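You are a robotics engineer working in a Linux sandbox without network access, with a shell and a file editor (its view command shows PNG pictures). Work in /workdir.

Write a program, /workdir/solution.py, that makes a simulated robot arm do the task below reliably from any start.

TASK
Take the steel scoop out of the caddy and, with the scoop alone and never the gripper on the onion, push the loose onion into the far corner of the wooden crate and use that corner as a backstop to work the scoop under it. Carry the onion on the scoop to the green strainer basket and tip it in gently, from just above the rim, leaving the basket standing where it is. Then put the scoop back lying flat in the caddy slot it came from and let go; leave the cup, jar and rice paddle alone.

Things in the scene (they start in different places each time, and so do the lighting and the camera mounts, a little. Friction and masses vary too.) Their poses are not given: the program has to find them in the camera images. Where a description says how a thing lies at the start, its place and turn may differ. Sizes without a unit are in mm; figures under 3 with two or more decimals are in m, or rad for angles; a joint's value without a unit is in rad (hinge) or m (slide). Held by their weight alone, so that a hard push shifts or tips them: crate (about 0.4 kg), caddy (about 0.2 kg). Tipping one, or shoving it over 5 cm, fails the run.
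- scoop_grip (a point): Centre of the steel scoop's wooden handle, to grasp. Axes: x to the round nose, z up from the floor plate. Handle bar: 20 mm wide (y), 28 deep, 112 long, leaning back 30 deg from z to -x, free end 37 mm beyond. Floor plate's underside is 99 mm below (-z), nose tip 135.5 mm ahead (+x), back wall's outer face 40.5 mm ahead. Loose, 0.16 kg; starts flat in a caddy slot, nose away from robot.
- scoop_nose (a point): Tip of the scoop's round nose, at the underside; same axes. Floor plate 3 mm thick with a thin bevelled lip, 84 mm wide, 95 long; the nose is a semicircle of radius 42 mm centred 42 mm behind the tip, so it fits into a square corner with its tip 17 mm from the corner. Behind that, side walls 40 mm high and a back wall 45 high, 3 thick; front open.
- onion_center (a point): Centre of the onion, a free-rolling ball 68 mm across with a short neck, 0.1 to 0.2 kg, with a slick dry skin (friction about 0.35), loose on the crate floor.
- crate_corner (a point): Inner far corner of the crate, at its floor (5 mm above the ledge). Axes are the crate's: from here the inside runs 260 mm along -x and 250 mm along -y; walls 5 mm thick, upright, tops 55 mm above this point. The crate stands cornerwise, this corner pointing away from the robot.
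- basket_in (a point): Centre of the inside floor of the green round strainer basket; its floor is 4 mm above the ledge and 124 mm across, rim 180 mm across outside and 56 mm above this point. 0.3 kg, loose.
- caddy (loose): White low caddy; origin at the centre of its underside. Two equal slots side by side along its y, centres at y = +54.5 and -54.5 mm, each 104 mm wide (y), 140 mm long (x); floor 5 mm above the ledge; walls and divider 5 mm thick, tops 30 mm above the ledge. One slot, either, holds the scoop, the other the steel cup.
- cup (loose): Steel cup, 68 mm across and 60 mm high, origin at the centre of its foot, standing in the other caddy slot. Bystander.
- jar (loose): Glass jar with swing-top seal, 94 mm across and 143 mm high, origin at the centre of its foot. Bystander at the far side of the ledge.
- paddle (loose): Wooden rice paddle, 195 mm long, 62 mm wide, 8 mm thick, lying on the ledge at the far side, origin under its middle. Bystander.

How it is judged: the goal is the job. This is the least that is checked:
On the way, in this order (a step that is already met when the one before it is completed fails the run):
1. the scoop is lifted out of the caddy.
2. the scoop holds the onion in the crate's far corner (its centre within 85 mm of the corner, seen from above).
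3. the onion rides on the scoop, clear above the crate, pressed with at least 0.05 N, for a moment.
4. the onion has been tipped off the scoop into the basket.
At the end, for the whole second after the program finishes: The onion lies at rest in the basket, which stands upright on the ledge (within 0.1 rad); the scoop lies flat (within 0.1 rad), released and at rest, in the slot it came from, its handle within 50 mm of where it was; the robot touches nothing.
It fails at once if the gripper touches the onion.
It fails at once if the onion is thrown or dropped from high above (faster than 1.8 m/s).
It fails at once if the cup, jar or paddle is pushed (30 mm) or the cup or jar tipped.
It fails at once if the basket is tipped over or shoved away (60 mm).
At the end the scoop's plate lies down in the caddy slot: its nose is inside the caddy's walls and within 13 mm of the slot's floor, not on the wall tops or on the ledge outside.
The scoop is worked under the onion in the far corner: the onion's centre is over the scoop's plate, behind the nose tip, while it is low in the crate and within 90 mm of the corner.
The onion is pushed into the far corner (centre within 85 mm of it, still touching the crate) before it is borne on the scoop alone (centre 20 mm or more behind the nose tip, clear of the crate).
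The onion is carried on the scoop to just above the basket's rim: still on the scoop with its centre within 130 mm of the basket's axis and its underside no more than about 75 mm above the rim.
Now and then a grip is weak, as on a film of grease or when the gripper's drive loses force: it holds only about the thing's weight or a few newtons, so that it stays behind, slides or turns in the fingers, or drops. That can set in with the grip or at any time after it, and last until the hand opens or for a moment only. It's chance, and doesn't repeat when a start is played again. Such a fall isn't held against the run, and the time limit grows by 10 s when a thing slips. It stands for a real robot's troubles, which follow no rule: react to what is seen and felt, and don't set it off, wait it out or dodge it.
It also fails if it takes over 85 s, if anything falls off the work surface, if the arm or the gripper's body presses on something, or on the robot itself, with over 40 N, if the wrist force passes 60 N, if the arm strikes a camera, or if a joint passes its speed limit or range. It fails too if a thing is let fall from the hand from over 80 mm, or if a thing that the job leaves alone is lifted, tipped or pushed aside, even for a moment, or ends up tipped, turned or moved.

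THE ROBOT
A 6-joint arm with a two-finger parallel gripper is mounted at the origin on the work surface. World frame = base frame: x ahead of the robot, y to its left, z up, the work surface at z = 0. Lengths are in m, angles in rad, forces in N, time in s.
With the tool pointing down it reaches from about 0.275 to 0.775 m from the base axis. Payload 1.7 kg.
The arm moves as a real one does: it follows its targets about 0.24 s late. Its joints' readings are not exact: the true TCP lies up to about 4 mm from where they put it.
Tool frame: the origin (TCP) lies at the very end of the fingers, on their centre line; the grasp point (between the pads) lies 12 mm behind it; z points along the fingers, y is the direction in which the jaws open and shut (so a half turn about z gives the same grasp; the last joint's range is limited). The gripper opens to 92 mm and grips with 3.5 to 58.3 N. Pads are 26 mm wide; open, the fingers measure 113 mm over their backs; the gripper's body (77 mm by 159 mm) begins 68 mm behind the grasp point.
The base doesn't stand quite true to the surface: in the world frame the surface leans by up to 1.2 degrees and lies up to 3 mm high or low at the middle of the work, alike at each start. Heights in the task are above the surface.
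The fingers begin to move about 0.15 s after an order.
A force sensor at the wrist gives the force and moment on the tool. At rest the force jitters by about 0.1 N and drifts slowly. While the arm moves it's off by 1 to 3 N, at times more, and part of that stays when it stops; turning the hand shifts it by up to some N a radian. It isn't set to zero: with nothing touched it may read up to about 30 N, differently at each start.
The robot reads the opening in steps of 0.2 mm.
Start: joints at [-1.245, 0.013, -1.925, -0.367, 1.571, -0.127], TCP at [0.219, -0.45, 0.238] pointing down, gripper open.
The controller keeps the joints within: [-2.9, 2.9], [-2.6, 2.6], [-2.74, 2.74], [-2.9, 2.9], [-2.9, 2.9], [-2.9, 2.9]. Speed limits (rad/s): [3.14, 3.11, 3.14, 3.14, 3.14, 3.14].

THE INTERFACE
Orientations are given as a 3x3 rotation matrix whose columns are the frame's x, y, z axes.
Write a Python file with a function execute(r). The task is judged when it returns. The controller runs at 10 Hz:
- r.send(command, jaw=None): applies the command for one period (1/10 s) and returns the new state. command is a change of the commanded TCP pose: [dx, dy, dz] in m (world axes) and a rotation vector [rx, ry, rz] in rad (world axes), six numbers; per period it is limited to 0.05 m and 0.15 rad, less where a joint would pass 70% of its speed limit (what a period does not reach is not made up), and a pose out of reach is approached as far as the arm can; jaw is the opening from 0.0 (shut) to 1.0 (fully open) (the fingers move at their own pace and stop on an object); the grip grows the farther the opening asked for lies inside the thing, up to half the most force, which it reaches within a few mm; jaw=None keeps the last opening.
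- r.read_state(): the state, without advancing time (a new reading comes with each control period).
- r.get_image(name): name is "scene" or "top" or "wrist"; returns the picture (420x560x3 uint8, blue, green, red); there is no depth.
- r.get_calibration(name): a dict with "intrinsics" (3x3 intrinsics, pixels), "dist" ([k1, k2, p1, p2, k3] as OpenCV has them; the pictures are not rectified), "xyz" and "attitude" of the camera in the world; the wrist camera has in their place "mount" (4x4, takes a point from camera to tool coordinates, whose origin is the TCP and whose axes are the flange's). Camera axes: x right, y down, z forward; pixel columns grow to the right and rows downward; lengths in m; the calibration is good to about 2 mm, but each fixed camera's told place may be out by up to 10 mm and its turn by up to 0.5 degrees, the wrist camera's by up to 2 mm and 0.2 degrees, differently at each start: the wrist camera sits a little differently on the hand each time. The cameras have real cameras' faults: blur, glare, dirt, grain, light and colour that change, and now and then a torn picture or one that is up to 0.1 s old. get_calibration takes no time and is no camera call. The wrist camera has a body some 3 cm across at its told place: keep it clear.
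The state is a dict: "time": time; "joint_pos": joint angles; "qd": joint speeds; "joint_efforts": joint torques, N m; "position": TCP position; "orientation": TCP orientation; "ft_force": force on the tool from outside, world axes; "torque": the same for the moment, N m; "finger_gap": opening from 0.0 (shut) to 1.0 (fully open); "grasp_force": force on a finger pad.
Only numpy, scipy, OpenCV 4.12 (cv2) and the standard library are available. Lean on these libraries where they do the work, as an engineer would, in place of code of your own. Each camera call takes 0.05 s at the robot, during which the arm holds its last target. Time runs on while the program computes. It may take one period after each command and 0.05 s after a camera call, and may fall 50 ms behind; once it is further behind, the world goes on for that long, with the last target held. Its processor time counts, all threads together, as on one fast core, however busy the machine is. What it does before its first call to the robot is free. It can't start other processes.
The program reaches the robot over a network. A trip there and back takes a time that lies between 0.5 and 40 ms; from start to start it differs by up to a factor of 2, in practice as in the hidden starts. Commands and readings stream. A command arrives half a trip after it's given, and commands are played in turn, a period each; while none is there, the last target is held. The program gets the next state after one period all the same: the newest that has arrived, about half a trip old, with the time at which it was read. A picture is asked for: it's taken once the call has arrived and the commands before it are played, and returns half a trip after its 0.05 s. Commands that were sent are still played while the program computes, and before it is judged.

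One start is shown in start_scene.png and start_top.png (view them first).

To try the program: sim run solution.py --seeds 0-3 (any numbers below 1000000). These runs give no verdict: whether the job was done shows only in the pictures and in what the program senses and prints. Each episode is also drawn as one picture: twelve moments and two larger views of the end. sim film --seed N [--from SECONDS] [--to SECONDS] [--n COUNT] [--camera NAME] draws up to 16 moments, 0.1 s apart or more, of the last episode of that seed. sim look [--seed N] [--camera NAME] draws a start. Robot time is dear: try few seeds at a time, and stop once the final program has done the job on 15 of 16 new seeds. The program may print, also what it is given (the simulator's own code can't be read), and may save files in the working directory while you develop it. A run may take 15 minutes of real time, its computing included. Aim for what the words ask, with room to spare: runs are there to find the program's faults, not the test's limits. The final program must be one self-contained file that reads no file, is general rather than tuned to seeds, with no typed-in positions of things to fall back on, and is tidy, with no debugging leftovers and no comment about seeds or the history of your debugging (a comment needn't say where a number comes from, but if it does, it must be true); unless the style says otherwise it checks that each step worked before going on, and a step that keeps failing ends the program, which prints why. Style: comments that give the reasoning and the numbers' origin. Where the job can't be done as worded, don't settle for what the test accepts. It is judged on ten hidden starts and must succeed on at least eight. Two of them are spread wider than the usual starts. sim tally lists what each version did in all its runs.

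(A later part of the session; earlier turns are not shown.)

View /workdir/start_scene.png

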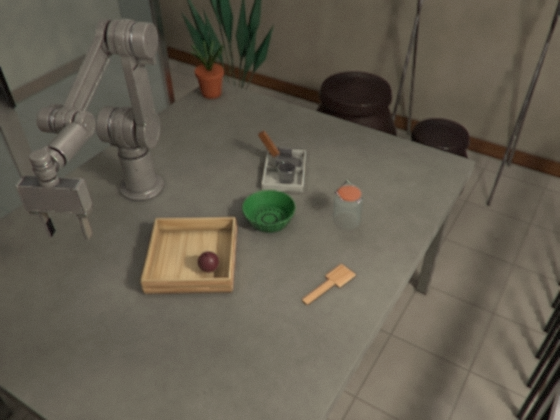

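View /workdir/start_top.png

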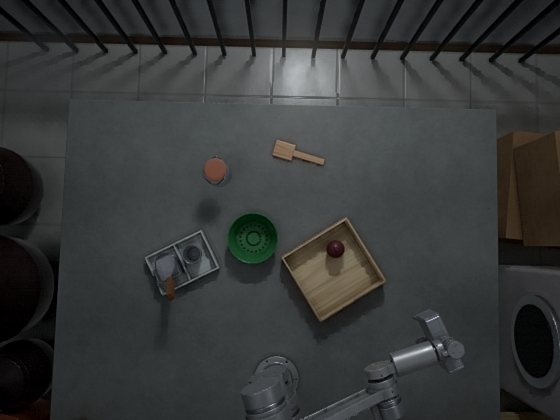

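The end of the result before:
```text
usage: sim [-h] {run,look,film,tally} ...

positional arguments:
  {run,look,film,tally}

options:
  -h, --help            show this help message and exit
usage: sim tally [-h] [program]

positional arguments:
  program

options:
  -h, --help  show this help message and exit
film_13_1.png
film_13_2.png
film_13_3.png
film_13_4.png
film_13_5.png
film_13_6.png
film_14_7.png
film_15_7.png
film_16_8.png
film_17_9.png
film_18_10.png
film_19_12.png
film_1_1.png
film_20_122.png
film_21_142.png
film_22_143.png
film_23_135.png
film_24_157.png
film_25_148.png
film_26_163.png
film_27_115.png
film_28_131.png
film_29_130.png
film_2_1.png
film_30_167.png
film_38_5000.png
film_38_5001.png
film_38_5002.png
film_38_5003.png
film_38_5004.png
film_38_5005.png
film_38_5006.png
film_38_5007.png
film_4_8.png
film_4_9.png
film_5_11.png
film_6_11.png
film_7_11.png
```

```bash
cd /workdir && sim film --seed 5001 --from 34.5 --to 42 --n 16 --camera wrist; sim film --seed 5000 --n 2 --camera top; ls -t pics | head -3; python3 -c "
import cv2,glob,os
for f in sorted(glob.glob('pics/*.png'),key=os.path.getmtime)[-2:]: print(f,cv2.imread(f).shape)"
```

```text
picture: /workdir/pics/part_4_5001.png
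picture: /workdir/pics/part_5_5000.png
part_5_5000.png
part_4_5001.png
film_38_5007.png
pics/part_4_5001.png (900, 1200, 3)
pics/part_5_5000.png (450, 1200, 3)
```

View /workdir/pics/part_4_5001.png

```bash
cd /workdir && cat > dev/ends.py <<'E'
"""Start/end top views of finished episodes, and their difference."""
import sys, subprocess, cv2, numpy as np
rows=[]
for s in sys.argv[1:]:
    p=subprocess.run(['sim','film','--seed',s,'--n','2','--camera','top'],capture_output=True,text=True).stdout.split()[-1]
    im=cv2.imread(p); a,b=im[:,:600],im[:,600:]
    ga,gb=(cv2.cvtColor(x,cv2.COLOR_BGR2GRAY).astype(np.float32) for x in (a,b))
    gb*=np.median(ga)/np.median(gb)
    ov=np.clip(np.dstack([ga,ga,gb])*128/np.median(ga),0,255).astype(np.uint8)
    crop=lambda x: cv2.resize(x[110:400,70:500],None,fx=1.4,fy=1.4,interpolation=cv2.INTER_CUBIC)
    row=np.hstack([crop(b),crop(ov)]); cv2.putText(row,s,(5,20),0,0.7,(0,255,255),2); rows.append(row)
cv2.imwrite('dev/m.png',np.vstack(rows))
E
python3 dev/ends.py 5000 5001 5002 5003; cp dev/m.png dev/m1.png; python3 dev/ends.py 5004 5005 5006 5007; cp dev/m.png dev/m2.png
```

View /workdir/dev/m1.png

View /workdir/dev/m2.png

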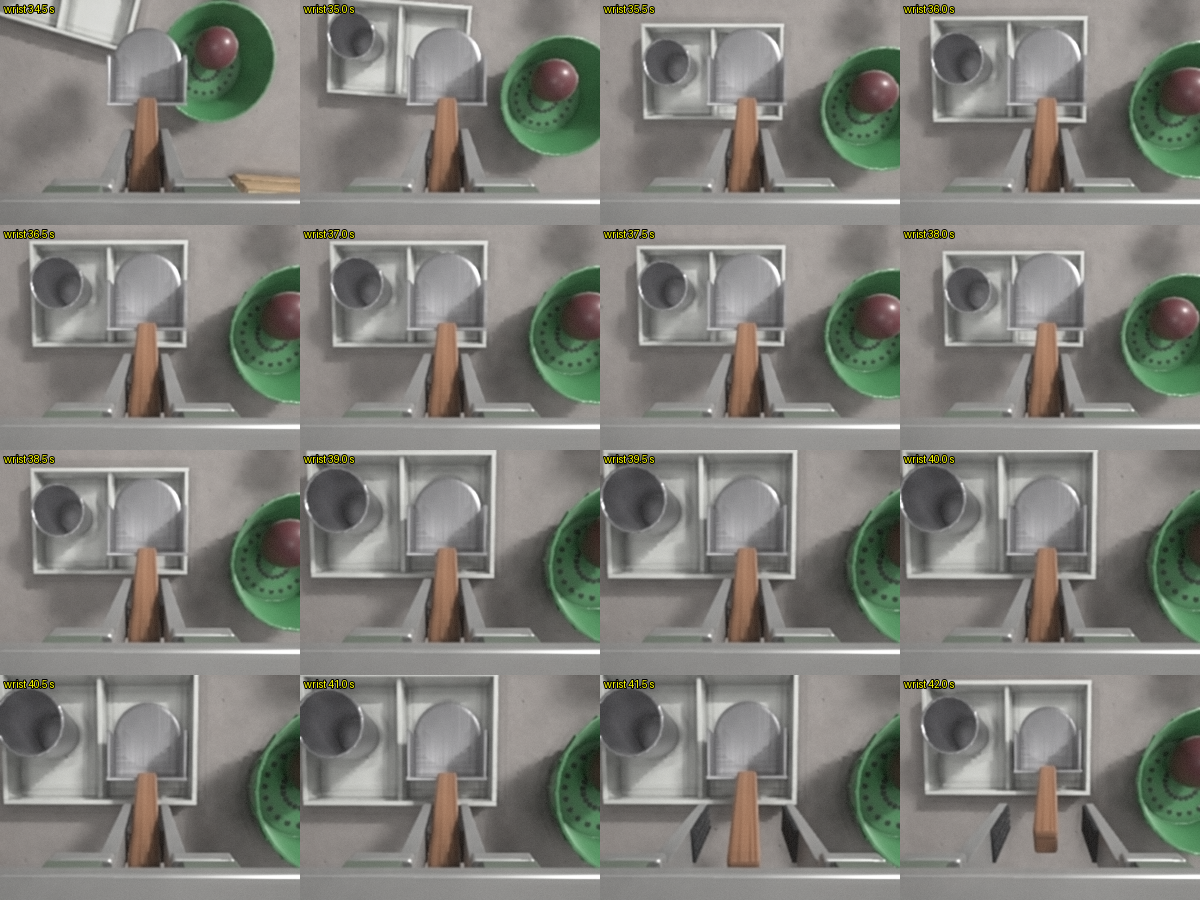

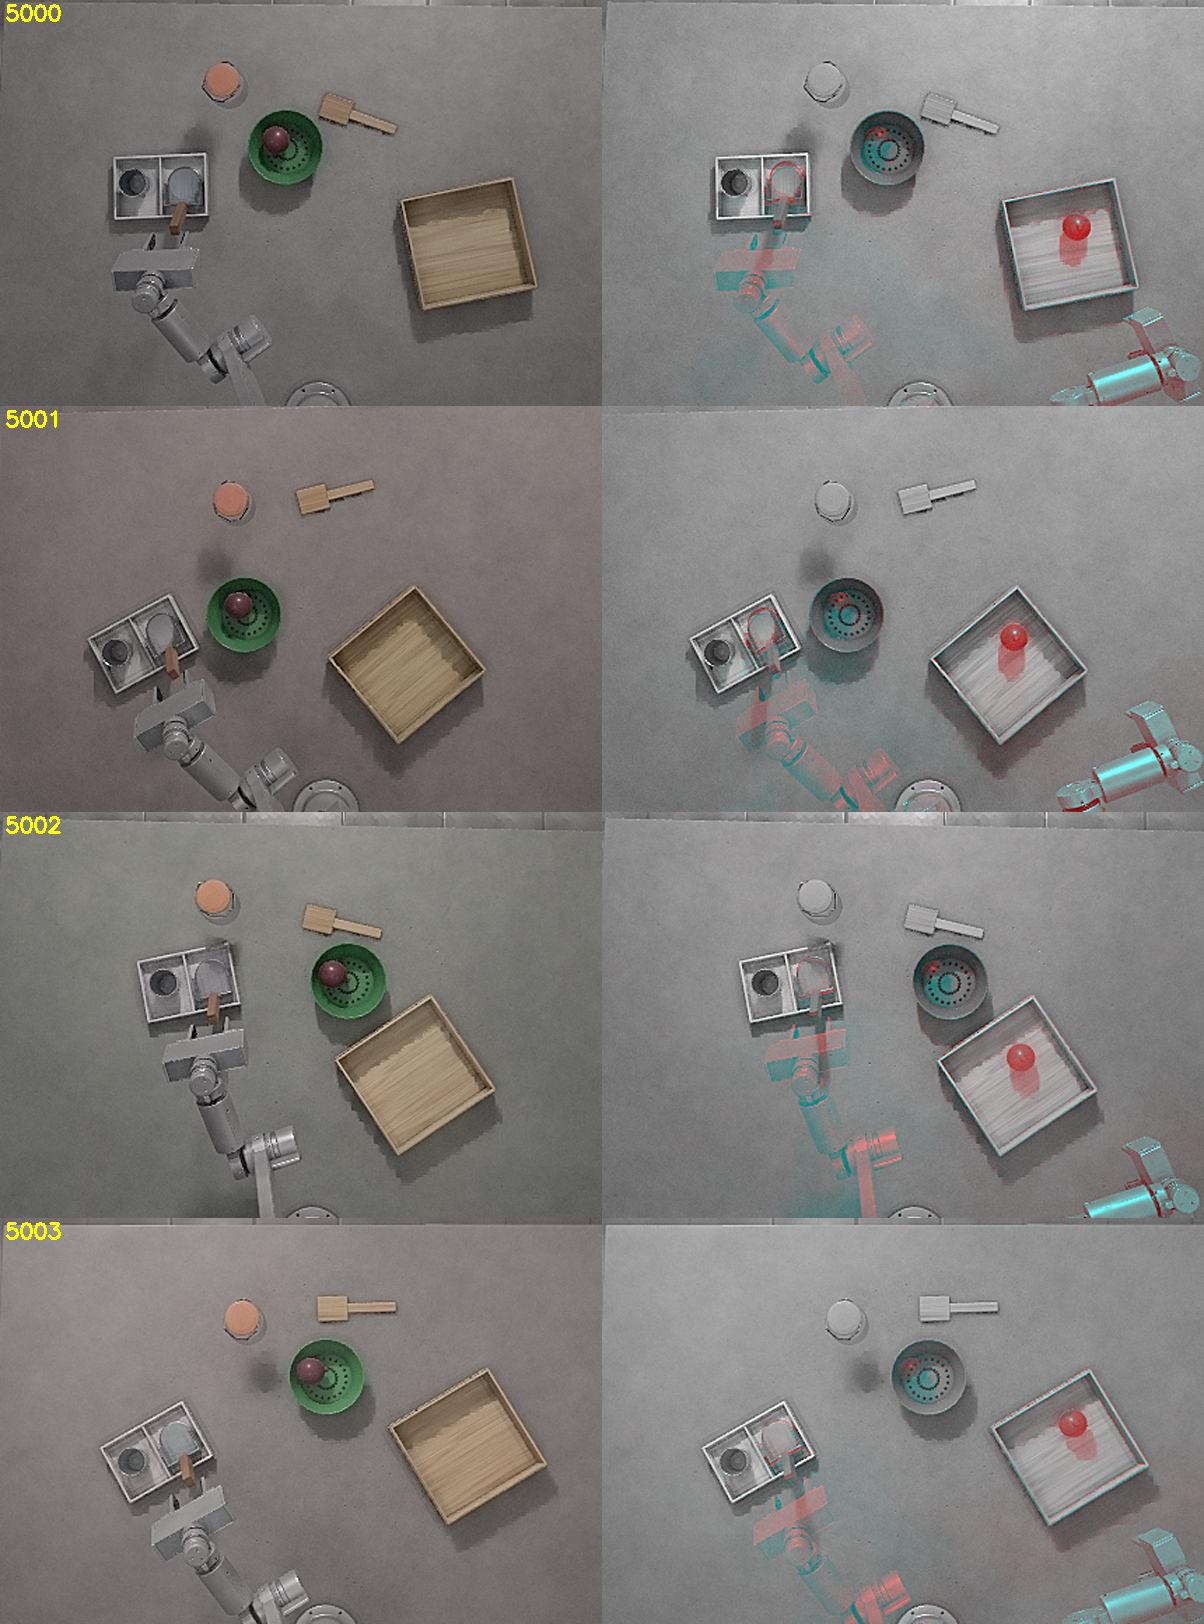

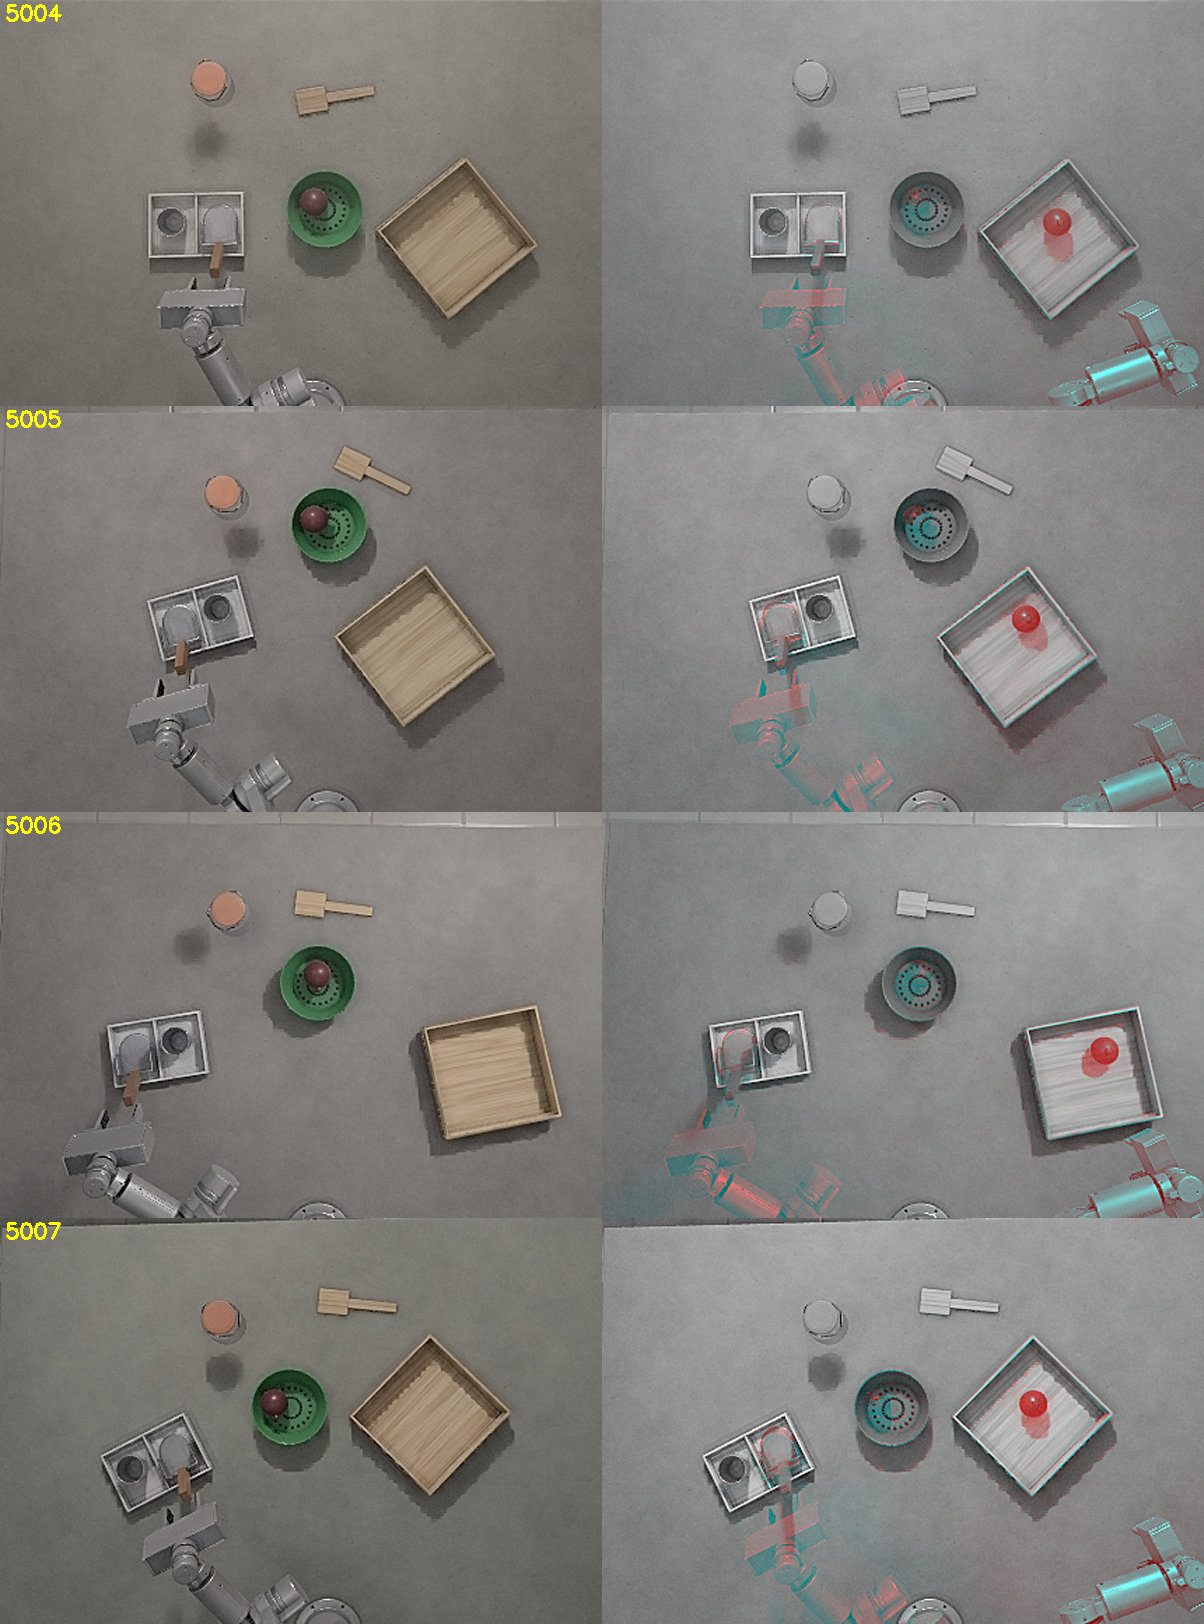

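```bash
cd /workdir && sim run solution.py --seeds 5008-5015 2>&1 | tail -100; sim tally | tail -1
```

```text
seed 5008: ran (42.91 s, 1.19 s of it while the program computed)
  peaks (forces smoothed over 0.04 s; joint_speed as a share of its limit): {'wrist_N': 6.7, 'joint_speed': 0.4}
  printed:
      8.6 s  found the crate, onion, basket and scoop
     12.5 s  holding the scoop
     26.9 s  the onion is on the scoop
     32.4 s  the onion is in the basket
     41.6 s  the scoop is back in its slot
seed 5009: ran (42.3 s, 1.22 s of it while the program computed)
  peaks (forces smoothed over 0.04 s; joint_speed as a share of its limit): {'wrist_N': 5.4, 'joint_speed': 0.4}
  printed:
      8.3 s  found the crate, onion, basket and scoop
     12.2 s  holding the scoop
     26.2 s  the onion is on the scoop
     32.0 s  the onion is in the basket
     41.0 s  the scoop is back in its slot
seed 5010: ran (41.47 s, 1.18 s of it while the program computed)
  peaks (forces smoothed over 0.04 s; joint_speed as a share of its limit): {'wrist_N': 7.84, 'joint_speed': 0.38}
  printed:
      7.2 s  found the crate, onion, basket and scoop
     11.1 s  holding the scoop
     25.0 s  the onion is on the scoop
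     30.7 s  the onion is in the basket
     40.1 s  the scoop is back in its slot
seed 5011: ran (42.53 s, 1.32 s of it while the program computed)
  peaks (forces smoothed over 0.04 s; joint_speed as a share of its limit): {'wrist_N': 6.25, 'joint_speed': 0.38}
  printed:
      7.8 s  found the crate, onion, basket and scoop
     11.6 s  holding the scoop
     27.1 s  the onion is on the scoop
     32.7 s  the onion is in the basket
     41.2 s  the scoop is back in its slot
seed 5012: ran (41.95 s, 1.15 s of it while the program computed)
  peaks (forces smoothed over 0.04 s; joint_speed as a share of its limit): {'wrist_N': 6.19, 'joint_speed': 0.39}
  printed:
      7.8 s  found the crate, onion, basket and scoop
     11.5 s  holding the scoop
     25.4 s  the onion is on the scoop
     31.0 s  the onion is in the basket
     40.6 s  the scoop is back in its slot
seed 5013: ran (41.68 s, 1.18 s of it while the program computed)
  peaks (forces smoothed over 0.04 s; joint_speed as a share of its limit): {'wrist_N': 5.62, 'joint_speed': 0.41}
  printed:
      8.3 s  found the crate, onion, basket and scoop
     12.1 s  holding the scoop
     25.1 s  the onion is on the scoop
     30.1 s  the onion is in the basket
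     40.3 s  the scoop is back in its slot
seed 5014: ran (41.49 s, 1.24 s of it while the program computed)
  peaks (forces smoothed over 0.04 s; joint_speed as a share of its limit): {'wrist_N': 4.63, 'joint_speed': 0.37}
  printed:
      7.2 s  found the crate, onion, basket and scoop
     11.1 s  holding the scoop
     24.9 s  the onion is on the scoop
     30.7 s  the onion is in the basket
     40.2 s  the scoop is back in its slot
seed 5015: ran (41.47 s, 1.21 s of it while the program computed)
  peaks (forces smoothed over 0.04 s; joint_speed as a share of its limit): {'wrist_N': 6.77, 'joint_speed': 0.38}
  printed:
      8.1 s  found the crate, onion, basket and scoop
     11.9 s  holding the scoop
     25.2 s  the onion is on the scoop
     31.1 s  the onion is in the basket
     40.1 s  the scoop is back in its slot
seed 5008 drawn, picture: /workdir/pics/film_46_5008.png
seed 5009 drawn, picture: /workdir/pics/film_46_5009.png
seed 5010 drawn, picture: /workdir/pics/film_46_5010.png
seed 5011 drawn, picture: /workdir/pics/film_46_5011.png
seed 5012 drawn, picture: /workdir/pics/film_46_5012.png
seed 5013 drawn, picture: /workdir/pics/film_46_5013.png
seed 5014 drawn, picture: /workdir/pics/film_46_5014.png
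seed 5015 drawn, picture: /workdir/pics/film_46_5015.png
8 run
version 14, solution.py as it stands: 16 runs, on seeds 5000-5015; peak wrist force 14 N, highest fall 77 mm, largest shift of a thing to be left alone 18 mm
```

```bash
cd /workdir && sim film --seed 5008 --from 30.6 --to 32.1 --n 16 --camera wrist;  sim film --seed 5013 --from 28.6 --to 30.1 --n 16 --camera wrist; grep -n "POUR_PITCH\|CARRY_PITCH\|^CRUISE\|ABOARD" parts/*.py | head -30; ls -la dev/logs | tail -40; cat dev/forces.py; cat dev/shots.py
```

```bash
cd /workdir && cat parts/e_arm.py; sed -n 1,260p parts/f_job.py
```

```text
picture: /workdir/pics/part_14_5008.png
picture: /workdir/pics/part_15_5013.png
parts/f_job.py:8:CRUISE = 0.095          # underside above the ledge in transit: 30 mm over the cup, basket and crate
parts/f_job.py:14:CARRY_PITCH = deg(-11)  # nose up: keeps the onion at the back wall up to 1.9 m/s^2 of braking
parts/f_job.py:15:POUR_PITCH = deg(24)    # above the skin's friction angle (19 deg), in case the neck stops it rolling
parts/f_job.py:17:ABOARD = 0.010          # with its centre this far behind the tip, the onion is on the flat of the plate
parts/f_job.py:104:            self.corner_pose(-THRUST_END - 0.01, 0, z, CARRY_PITCH) @ grasp(lean)
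parts/f_job.py:185:        return self.onion_depth(view) > (0.03 if self.is_aloft() else ABOARD)
parts/f_job.py:455:        nose[2] = max(nose[2], apply(scoop, RIM)[:, 2].min() + 0.003 + (NOSE - HEEL)[0] * np.sin(-CARRY_PITCH))
parts/f_job.py:456:        self.carry(scoop_frame(nose, bearing(scoop[:3, 0]), CARRY_PITCH), speed=0.1)
parts/f_job.py:470:        scoop = self.corner_pose(min(x - 0.03, -0.1), y, PUSH_HEIGHT, POUR_PITCH)
parts/f_job.py:491:        arrive = CRUISE - 0.004 - BASKET_RIM + (NOSE - HEEL)[0] * np.sin(-CARRY_PITCH)
parts/f_job.py:493:                for z, pitch in ((arrive, CARRY_PITCH), (0.014, deg(-2)), (-0.022, POUR_PITCH))]
parts/f_job.py:504:            way = [scoop_frame(nose, bearing(nose) + turn, CARRY_PITCH)] * turn_first + [arrive]
parts/f_job.py:533:            if self.onion_depth(view) < ABOARD and self.see_onion_in_basket(view):
total 867228
drwxr-xr-x 2 agent agent     4096 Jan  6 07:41 .
drwxr-xr-x 4 agent agent     4096 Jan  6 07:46 ..
-rw-r--r-- 1 agent agent 19929055 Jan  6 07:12 43255_19572.pkl
-rw-r--r-- 1 agent agent 48435019 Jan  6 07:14 43255_19654.pkl
-rw-r--r-- 1 agent agent 38391300 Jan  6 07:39 43357_21155.pkl
-rw-r--r-- 1 agent agent 36227618 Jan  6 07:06 43449_19173.pkl
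-rw-r--r-- 1 agent agent 27073188 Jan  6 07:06 43786_19170.pkl
-rw-r--r-- 1 agent agent 36269322 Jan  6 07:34 43845_20843.pkl
-rw-r--r-- 1 agent agent 36262602 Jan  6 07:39 44043_21186.pkl
-rw-r--r-- 1 agent agent 33431058 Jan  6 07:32 44081_20745.pkl
-rw-r--r-- 1 agent agent 20799391 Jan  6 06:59 44226_18766.pkl
-rw-r--r-- 1 agent agent 26368998 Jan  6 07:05 44226_19111.pkl
-rw-r--r-- 1 agent agent 31941989 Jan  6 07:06 44832_19200.pkl
-rw-r--r-- 1 agent agent 27069156 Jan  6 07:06 44929_19169.pkl
-rw-r--r-- 1 agent agent 32718132 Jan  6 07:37 44992_21064.pkl
-rw-r--r-- 1 agent agent 41262917 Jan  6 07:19 45037_19989.pkl
-rw-r--r-- 1 agent agent 55394685 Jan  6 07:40 45040_21257.pkl
-rw-r--r-- 1 agent agent 51329556 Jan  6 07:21 45381_20099.pkl
-rw-r--r-- 1 agent agent 35556396 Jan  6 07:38 45580_21094.pkl
-rw-r--r-- 1 agent agent 27794178 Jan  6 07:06 46290_19171.pkl
-rw-r--r-- 1 agent agent 19190688 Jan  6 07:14 46780_19674.pkl
-rw-r--r-- 1 agent agent 27779394 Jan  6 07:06 47343_19204.pkl
-rw-r--r-- 1 agent agent 41963331 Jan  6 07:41 47399_21299.pkl
-rw-r--r-- 1 agent agent 54054106 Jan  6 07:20 47466_20041.pkl
-rw-r--r-- 1 agent agent 34846830 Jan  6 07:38 47472_21125.pkl
-rw-r--r-- 1 agent agent 48351554 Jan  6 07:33 47927_20811.pkl
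-rw-r--r-- 1 agent agent 35555052 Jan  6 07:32 47930_20774.pkl
import pickle,sys,numpy as np,glob,os
np.set_printoptions(precision=3,suppress=True,linewidth=160)
f=sys.argv[1] if sys.argv[1]!='last' else max(glob.glob('dev/logs/*'),key=os.path.getmtime)
t0,t1=float(sys.argv[2]),float(sys.argv[3]);k=int(sys.argv[4]) if len(sys.argv)>4 else 1
cal,log,shots=pickle.load(open(f,'rb'))
f0=log[0][0]['ft_force']
for s,c,j in [l for l in log if t0<=l[0]['time']<=t1][::k]:
    R=s['orientation'];print('%.1f'%s['time'],s['position'],'F',s['ft_force']-f0,'Ttool',s['torque']@R,'gap %.1f grip %.1f'%(s['finger_gap']*92,s['grasp_force']))
import pickle,sys,cv2,numpy as np,glob,os
f=sys.argv[1] if sys.argv[1]!='last' else max(glob.glob('dev/logs/*'),key=os.path.getmtime)
t0,t1=float(sys.argv[2]),float(sys.argv[3])
cal,log,shots=pickle.load(open(f,'rb'))
sel=[s for s in shots if t0<=s[2]['time']<=t1]
if len(sel)>16: sel=[sel[i] for i in np.linspace(0,len(sel)-1,16).astype(int)]
ims=[]
for n,im,s in sel:
    im=im.copy();cv2.putText(im,'%.1f'%s['time'],(5,410),0,.8,(0,255,255),2);ims.append(im)
while len(ims)%4: ims.append(ims[0]*0)
cv2.imwrite('dev/m.png',cv2.resize(np.vstack([np.hstack(ims[i:i+4]) for i in range(0,len(ims),4)]),None,fx=.8,fy=.8,interpolation=cv2.INTER_AREA))
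```

```text
# --------------------------------------------------------------------------
# The arm.
# --------------------------------------------------------------------------
# Link lengths, from a least-squares fit of reported TCP poses to joint angles.
SHOULDER, SIDESTEP, UPPER_ARM, FOREARM, WRIST_LINK, HAND = 0.2596, 0.0632, 0.3156, 0.3135, 0.1993, 0.2240
JOINT_RANGE = np.array([2.9, 2.6, 2.74, 2.9, 2.9, 2.9])


def joints(tool, spare=0.06):
    """Joint angles (elbow up, as at the start) for a tool pose; None if out of safe reach.

    Plans keep `spare` radians from the limits, so that the moves between planned poses have room.
    """
    wrist = tool[:3, 3] - HAND * tool[:3, 2]
    if flat_norm(wrist) < 2 * SIDESTEP:
        return None
    q1 = bearing(wrist) - np.arcsin(SIDESTEP / flat_norm(wrist))
    turn = rot(-q1 * UP)
    pitch, roll, spin = Rotation.from_matrix(turn @ tool[:3, :3] * (1, -1, -1)).as_euler("YXZ")
    x, _, z = turn @ wrist - SHOULDER * UP - WRIST_LINK * np.array([np.cos(pitch), 0, -np.sin(pitch)])
    cosine = (x * x + z * z - UPPER_ARM ** 2 - FOREARM ** 2) / (2 * UPPER_ARM * FOREARM)
    # Joint 4's housing must clear the base column (about 35 and 55 mm in radius) and the crate.
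    if abs(cosine) > np.cos(0.1 + 2 * spare) or (z < 0 and x < 0.115 + spare * UPPER_ARM) or z + SHOULDER < 0.11:
        return None
    elbow = np.arccos(cosine)
    q2 = np.arctan2(x, z) - np.arctan2(FOREARM * np.sin(elbow), UPPER_ARM + FOREARM * cosine)
    q = np.array([q1, q2, -elbow, pitch + np.pi / 2 - q2 - elbow, roll + np.pi / 2, -spin])
    return q if (np.abs(q) < JOINT_RANGE - spare).all() else None


def reachable(*tools):
    return all(joints(tool) is not None for tool in tools)


def path(start, end, pivot=(0, 0, 0), swing=False):
    """A function from 0..1 to poses: `pivot` (tool frame) goes straight, the tool turns evenly.

    With `swing` the pivot does not cut close by the base, and beyond 0.58 m it
    bows in towards the robot, away from the far side where the tall jar stands.
    """
    a, b = apply(start, pivot), apply(end, pivot)
    turn = rotvec(end[:3, :3] @ start[:3, :3].T)

    def at(u):
        point = a + u * (b - a)
        if swing:
            bow = min(0.3 * flat_norm(b - a), 0.06) * np.sin(np.pi * u)
            radius = max(flat_norm(point) - bow, min(flat_norm(a), flat_norm(b), 0.58))
            point[:2] *= radius / flat_norm(point)
        T = np.eye(4)
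        T[:3, :3] = rot(u * turn) @ start[:3, :3]
        T[:3, 3] = point - T[:3, :3] @ pivot
        return T
    return at


def passable(route):
    """In reach all the way, with no joint having to wrap round."""
    angles = [joints(route(u), spare=0.02) for u in np.linspace(0, 1, 13)[1:]]
    return (reachable(route(1)) and all(q is not None for q in angles)
            and np.abs(np.diff(angles, axis=0)).max() < 0.7)


class Arm:
    """Keeps the commanded pose, moves smoothly, and takes pictures."""

    def __init__(self, robot):
        self.robot = robot
        self.state = robot.read_state()
        self.goal = self.tool()
        self.calibration = {name: robot.get_calibration(name) for name in ("top", "scene", "wrist")}
        self.watch = None                   # called after every period

    def tool(self):
        T = pose(self.state["position"])
        T[:3, :3] = self.state["orientation"]
        return T

    def gap(self):
        return JAW_SPAN * self.state["finger_gap"]

    def step(self, target=None, gap=None):
        target = self.goal if target is None else target
        command = [*(target[:3, 3] - self.goal[:3, 3]), *rotvec(target[:3, :3] @ self.goal[:3, :3].T)]
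        self.state = self.robot.send(command, None if gap is None else gap / JAW_SPAN)
        self.goal = target
        if self.watch:
            self.watch()

    def wait(self, periods, gap=None):
        for _ in range(periods):
            self.step(gap=gap)

    def settle(self):
        """Wait out the arm's lag."""
        for _ in range(8):
            self.step()
            if np.abs(self.state["qd"]).max() < 0.012:
                return

    def halt(self):
        """Stop short: pull the command, which leads the arm, back to where the arm is."""
        watch, self.watch = self.watch, None
        route = path(self.goal, self.tool())
        periods = int(max(np.linalg.norm(route(1)[:3, 3] - self.goal[:3, 3]) / 0.035,
                          np.linalg.norm(rotvec(route(1)[:3, :3] @ self.goal[:3, :3].T)) / 0.1)) + 1
        for i in range(periods):
            self.step(route((i + 1) / periods))
        self.watch = watch

    def waypoints(self, route, speed=0.35, acceleration=1.2):
        """Poses, one per period, along a route with a smooth start and stop."""
        samples = [route(u) for u in np.linspace(0, 1, 13)]
        angles = [joints(T, spare=0.0) for T in samples]
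        require(all(q is not None for q in angles[1:]), "a move would leave the arm's safe reach")
        length = 12 * max(np.linalg.norm(b[:3, 3] - a[:3, 3]) for a, b in zip(samples, samples[1:]))
        turn = np.linalg.norm(rotvec(samples[-1][:3, :3] @ samples[0][:3, :3].T))
        sweep = 12 * np.abs(np.diff([q for q in angles if q is not None], axis=0)).max()
        # A cosine ramp peaks at pi/2 times its mean speed.  1.1 rad/s for the tool and 1.7 for a
        # joint stay under the controller's limits, so no part of a command is ever dropped.
        duration = max(np.pi / 2 * max(length / speed, turn / 1.1, sweep / 1.7),
                       np.pi * np.sqrt(max(length, 0.15 * turn) / (2 * acceleration)))
        n = max(int(np.ceil(10 * duration)), 2)
        return [route(u) for u in (1 - np.cos(np.pi * np.arange(1, n + 1) / n)) / 2]

    def move(self, target, pivot=(0, 0, 0), swing=False, **limits):
        for T in self.waypoints(path(self.goal, target, pivot, swing), **limits):
            self.step(T)

    def way_to(self, target, pivot=(0, 0, 0)):
        """Poses to swing through to `target`: direct, or by a high pose in mid-reach.  Empty if neither."""
        between = bearing(self.goal[:3, 3] + target[:3, 3])
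        for way in ([target], [tool_frame(0.45 * heading(between) + 0.28 * UP, between, 0), target]):
            if all(passable(path(a, b, pivot, True)) for a, b in zip([self.goal, *way], way)):
                return way
        return []

    def go(self, target, speed=0.45, **limits):
        way = self.way_to(target)
        require(way, "a move would leave the arm's safe reach")
        for tool in way:
            self.move(tool, swing=True, speed=speed, **limits)

    def force(self, periods=3):
        """The wrist force, averaged while standing still."""
        readings = []
        for _ in range(periods):
            self.step()
            readings.append(self.state["ft_force"])
        return np.mean(readings, axis=0)

    def look(self, name="wrist", frames=1):
        """A view; the median of three frames drops a torn one and lessens grain."""
        images = [self.robot.get_image(name) for _ in range(frames)]
        image = images[0] if frames == 1 else np.sort(images, axis=0)[frames // 2]
        self.state = self.robot.read_state()
        calibration, tool = self.calibration[name], self.tool()
        if name == "wrist":
            return View(image, calibration, tool @ calibration["mount"], gripper_boxes(tool, self.gap()))
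        camera = pose(calibration["xyz"])
        camera[:3, :3] = calibration["attitude"]
        return View(image, calibration, camera)

    def viewpoint(self, point, yaw, distance):
        """A tool pose from which the wrist camera has `point` in the clear part of its picture."""
        mount = np.asarray(self.calibration["wrist"]["mount"])
        for tilt in deg([17, 10, 25, 0, 35, -10, 45, -20]):
            tool = tool_frame((0, 0, 0), yaw, tilt)
            tool = shifted(tool, point - apply(tool @ mount, distance * np.array([0, -0.08, 1])))
            if self.way_to(tool):
                return tool
        raise Failure("no reachable viewpoint")


# --------------------------------------------------------------------------
# The job.
# --------------------------------------------------------------------------
GRASP_POINT = -0.010 * HANDLE_AXIS          # a little low on the handle: less leverage on the pads
PADS = pose((0, 0, -PAD_DEPTH))             # the grasp point in the tool frame
OPENING = 0.064                             # about 20 mm clear on each side of the handle
SEAT = HEEL + (0.003 + ONION_RADIUS) * np.array([1, 0, 1])     # the onion's centre at the back wall
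CRUISE = 0.095          # underside above the ledge in transit: 30 mm over the cup, basket and crate
OVER_FLOOR = CRUISE - FLOOR                 # the same, from the crate's floor or the slot's
PUSH_HEIGHT = 0.007     # lip above the crate floor: it rolls the onion along, too high to get under it
PUSH_END = 0.075        # nose from the corner: the cornered onion's centre is at 48 mm, its skin 20 behind that
THRUST_END = 0.019      # the nose would meet the walls at 17 mm
WEDGE_PITCH = deg(3)    # as flat as is safe if the lip, not the heel, is to be lowest
CARRY_PITCH = deg(-11)  # nose up: keeps the onion at the back wall up to 1.9 m/s^2 of braking
POUR_PITCH = deg(24)    # above the skin's friction angle (19 deg), in case the neck stops it rolling
TURN_HEIGHT = 0.24      # turned over in the hand, the scoop sweeps 170 mm round the fingers
ABOARD = 0.010          # with its centre this far behind the tip, the onion is on the flat of the plate
LEAST_SCORE = 0.12      # of a first fit; true fits scored 0.24 to 0.6, a fit to nothing 0.1

Push = collections.namedtuple("Push", "start onion_y pitch steer flattening")


class Slip(Exception):
    """The scoop has moved in the fingers."""


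class WeakGrip(Slip):
    """The fingers report little force, or nothing between them."""


def grasp(lean):
    """The tool in the scoop's frame, jaws across the handle's width."""
    return tool_frame(GRASP_POINT, 0, lean) @ np.linalg.inv(PADS)


def pitch_of(scoop):
    return np.arctan2(-scoop[2, 0], scoop[2, 2])


class Job:
    def __init__(self, robot):
        self.arm = Arm(robot)
        self.held = None                    # the scoop in the tool frame, while it is gripped
        self.rescuing = False               # that grip is only for standing a fallen scoop up
        self.disturbed = False              # a slip may have shifted the caddy or the basket
        self.loaded = False                 # the onion is on the scoop
        self.delivered = False              # the onion is in the basket

    def say(self, text):
        print(f"{self.arm.state['time']:5.1f} s  {text}")

    # ---- Finding things ---------------------------------------------------

    def view_from(self, tool):
        self.arm.go(tool)
        self.arm.settle()
        return self.arm.look(frames=3)

    def fixed_views(self):
        """For what the wrist camera cannot see; they place things only to about 2 cm."""
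        return (self.arm.look(name, 3) for name in ("top", "scene"))

    def corner_frame(self):
        """At the far corner's floor, x along the diagonal and out of the crate."""
        return self.crate @ pose(yaw=np.pi / 4)

    def survey(self):
        """Rough places from above; then each from the wrist, which shares the arm's errors."""
        arm = self.arm
        try:
            found = overview(arm.look("top", 3))
        except Failure:
            arm.wait(5)                     # glare and flicker pass
            found = overview(arm.look("top", 7))
        self.crate, basket, caddy, self.slot, self.bystanders = found

        view = self.view_from(arm.viewpoint(apply(self.crate, CRATE_MIDDLE) + CRATE_WALL * UP,
                                            bearing(self.corner_frame()[:3, 0]), 0.43))
        self.crate, score = fit([view], CRATE, resting(self.crate, CRATE_MIDDLE),
                                (0.03, 0.03, 0.015, 0.06), budget=15000, rounds=5)
        require(score > LEAST_SCORE, "the wrist camera does not find the crate")
        self.crate_start = self.crate
        require(self.see_onion_in_crate(view), "no onion in the crate")

        view = self.view_from(arm.viewpoint(basket[:3, 3] + BASKET_RIM * UP, bearing(basket[:3, 3]), 0.36))
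        basket, score = fit([view], BASKET, resting(basket), (0.03, 0.03, 0.025))
        require(score > LEAST_SCORE, "the wrist camera does not find the basket")

        view = self.view_scoop(in_slot(caddy, self.slot))
        self.caddy, score = fit([view], CADDY, resting(caddy), (0.03, 0.03, 0.015, 0.06), budget=30000, rounds=5)
        require(score > LEAST_SCORE, "the wrist camera does not find the caddy")
        self.home = in_slot(self.caddy, self.slot)
        self.scoop, score = self.fit_flat(view, self.home)
        if DEBUG: self.say(f'first scoop {score:.3f} {apply(np.linalg.inv(self.home),self.scoop[:3,3])} z crate {self.crate[2,3]:.4f} caddy {self.caddy[2,3]:.4f}')
        require(score > LEAST_SCORE, "no scoop in the caddy")
        # Later sightings are judged against this one, as contrast differs from day to day.
        self.fair_score = 0.65 * score

        # The basket's soft colour edge tells its height badly: take that from the ledge.
        self.basket = basket[:3, 3] * (1, 1, 0) + (self.ledge(basket[:3, 3]) + 0.004) * UP
        # The more the hand leans, the better the camera sees past the nose, but the further the
        # wrist swings back towards the base when the nose is raised in a near corner.
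        self.lean = next((lean for lean in deg([15, 10, 5]) if reachable(*(
            self.corner_pose(-THRUST_END - 0.01, 0, z, CARRY_PITCH) @ grasp(lean)
            for z in (0.02, 0.06, 0.11)))), 0.0)
        if DEBUG: self.say(f"lean {np.degrees(self.lean):.0f} crate r {flat_norm(apply(self.crate,CRATE_MIDDLE)):.3f} basket r {flat_norm(self.basket):.3f}")
        self.say("found the crate, onion, basket and scoop")

    def ledge(self, points):
        """The ledge's height, interpolated between where the crate and the caddy stand."""
        a, b = apply(self.crate_start, CRATE_MIDDLE) - FLOOR * UP, self.caddy[:3, 3]
        return a[2] + (b[2] - a[2]) * ((points - a)[..., :2] @ (b - a)[:2]) / flat_norm(b - a) ** 2

    def relief(self, points, margin):
        """How high above the ledge the things stand at these places, each widened by `margin`."""
        height = np.zeros(len(points))
        wall = (np.abs(apply(np.linalg.inv(self.crate), points) - CRATE_MIDDLE) + CRATE_MIDDLE)[:, :2].max(1)
        height[wall < 0] = FLOOR
        height[abs(wall - 0.0025) < 0.0025 + margin] = FLOOR + CRATE_WALL
        x, y, _ = apply(np.linalg.inv(self.caddy), points).T
        height[(abs(x) < 0.075 + margin) & (abs(y) < 0.112 + margin)] = CADDY_WALL
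        height[(abs(x) < 0.07 + margin) & (abs(y + self.slot * SLOT_OFFSET) < 0.045 + margin)] = 0.065   # cup
        height[flat_norm((points - self.basket).T) < BASKET_RADIUS + margin] = 0.004 + BASKET_RIM
        if not self.loaded:                 # 55 mm takes in the neck
            height[flat_norm((points - self.onion).T) < 0.055 + margin] = 0.1
        if len(self.bystanders):            # known only from the top camera, hence the wide berth
            height[cdist(points[:, :2], self.bystanders).min(1) < 0.04 + margin] = 0.15
        return height

    def view_scoop(self, guess):
        """Look from just above the handle's end, along the way the fingers will come."""
        tools = [guess @ tool_frame(0.085 * HANDLE_AXIS + (0.01, 0, 0.005), 0, lean)
                 for lean in deg([25, 15, 5, -5, -15])]
        tool = next((T for T in tools if self.arm.way_to(T)), None)
        require(tool is not None, "the scoop is out of reach")
        return self.view_from(tool)

    @staticmethod
    def fit_flat(view, guess):
        return fit([view], SCOOP, resting(guess, (0.07, 0, 0)), (0.025, 0.015, 0.001, 0.15), budget=7000, rounds=5)

    def see_scoop_flat(self, guess):
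        """Go and look for the scoop standing flat near `guess`, and note where."""
        self.scoop, score = self.fit_flat(self.view_scoop(guess), guess)
        if DEBUG: self.say(f"scoop {self.scoop[:3,3]} {score:.3f}")
        return score > self.fair_score

    def track(self, view, outline, T, turn=0.05):
        """The pose of a thing that may have slid a little from T."""
        place = resting(T)
        moved, score = fit([view], outline, lambda p: place(np.insert(p, 2, 0)), (0.025, 0.025, turn),
                           self.scoop_boxes(), budget=7000)
        if DEBUG: self.say(f"track {moved[:3,3]-T[:3,3]} {score:.3f}")
        return moved if score > self.fair_score else T

    def see_onion_in_crate(self, view, near=None):
        """Look for the onion on the crate's floor, near a place or anywhere, and note where."""
        centre, span = (apply(self.crate, CRATE_MIDDLE), 0.15) if near is None else (near, 0.05)
        onion = find_onion(view, centre * (1, 1, 0) + (self.crate[2, 3] + ONION_RADIUS) * UP, span)
        if onion is None or np.abs(apply(np.linalg.inv(self.crate), onion) - CRATE_MIDDLE).max() > CRATE_X / 2:
            return False
        self.onion = onion
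        return True

    def see_onion_in_basket(self, view):
        view.blockers += self.scoop_boxes()
        onion = find_onion(view, self.basket + ONION_RADIUS * UP, 0.06)
        if DEBUG: self.say(f"in basket {None if onion is None else onion-self.basket}")
        if onion is not None and flat_norm(onion - self.basket) < 0.065:
            self.onion, self.delivered = onion, True
        return self.delivered

    def onion_depth(self, view):
        """How far the onion's centre is behind the nose tip; -inf if it is not seen there."""
        scoop = self.arm.tool() @ self.held
        onion = find_onion(view, apply(scoop, SEAT + (0.035, 0, 0)), 0.045, scoop[:3, 2])
        if onion is None:
            return -np.inf
        x, y, _ = apply(np.linalg.inv(scoop), onion)
        if DEBUG: self.say(f"onion depth {NOSE[0]-x:.4f} {y:.4f}")
        return NOSE[0] - x if abs(y) < 0.03 else -np.inf

    def onion_aboard(self, view):
        # From high up, an onion on the floor that peeps past the nose could pass for one on the lip.
        return self.onion_depth(view) > (0.03 if self.is_aloft() else ABOARD)

    # ---- Holding the scoop ------------------------------------------------

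    def scoop_boxes(self):
        return [] if self.held is None else [(self.arm.tool() @ self.held @ T, half) for T, half in SCOOP.boxes]

    def scoop_goal(self):
        return self.arm.goal @ self.held

    def is_aloft(self):
        scoop = self.scoop_goal()
        return apply(scoop, RIM)[:, 2].min() - self.ledge(scoop[:3, 3]) > 0.035

    def tool_for(self, scoop):
        return scoop @ np.linalg.inv(self.held)

    def route(self, scoop, swing=False):
        return path(self.arm.goal, self.tool_for(scoop), apply(self.held, NOSE), swing)

    def carry(self, scoop, swing=False, watched=False, **limits):
        """Move the held scoop to a pose; if `watched`, look at the hold twice a second.

        A picture makes the motion stutter, so moves with the onion aboard are not watched.
        """
        for i, tool in enumerate(self.arm.waypoints(self.route(scoop, swing), **limits), 1):
            self.arm.step(tool)
            if watched and i % 4 == 0:
                self.check_hold()

    def travel(self, scoop):
        """Carry the empty scoop across the ledge."""
        way = self.arm.way_to(self.tool_for(scoop), apply(self.held, NOSE))
        require(way, "the scoop cannot be carried there")
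        for tool in way:
            self.carry(tool @ self.held, swing=True, watched=True)

    def watch_load(self):
        """Run every period with the scoop in hand: its handle is at least 20 mm thick."""
        if self.arm.gap() < 0.014:
            raise WeakGrip("the scoop has dropped")
        if np.linalg.norm(self.arm.state["ft_force"] - self.free_force) > 30:      # half the wrist's limit
            self.arm.halt()
            raise Failure("the scoop ran into something")

    def watch_grip(self):
        """The same, while the grip is also expected to be sound, which reads 29 N."""
        self.watch_load()
        if self.arm.state["grasp_force"] < 12:
            raise WeakGrip("the grip is weak")

    def fit_hold(self, view, spans, turn=0.0, slide=0.0, **effort):
        """Score, turn in the fingers (nose down) and tool-frame pose of the held scoop.

        Between flat pads it can only turn about the jaw axis and slide in
        their plane; the sideways freedom takes up the camera mount's error.
        """
        tool = self.arm.tool()

        def place(p):
            p = np.pad(p, (0, 4 - len(p)))
            shift = pose((p[2], p[1], p[3] + slide), pitch=-p[0] - turn)
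            return tool @ PADS @ shift @ np.linalg.inv(PADS) @ self.held
        scoop, score = fit([view], SCOOP, place, spans, **effort)
        held = np.linalg.inv(tool) @ scoop
        return score, -rotvec(held[:3, :3] @ self.held[:3, :3].T)[1], held

    def hold_is_sound(self, view):
        """Whether the scoop is where it was gripped.

        Only the turn is fitted: it scatters by about a degree, and a slide along the handle shows as one too.
        """
        score, turn, _ = self.fit_hold(view, (0.25, 0.002), rounds=2, budget=1000)
        if DEBUG > 1: self.say(f"hold {score:.3f} {np.degrees(turn):.1f}")
        if abs(turn) < deg(3) and score > self.fair_score:
            return True
```

View /workdir/pics/part_14_5008.png

View /workdir/pics/part_15_5013.png

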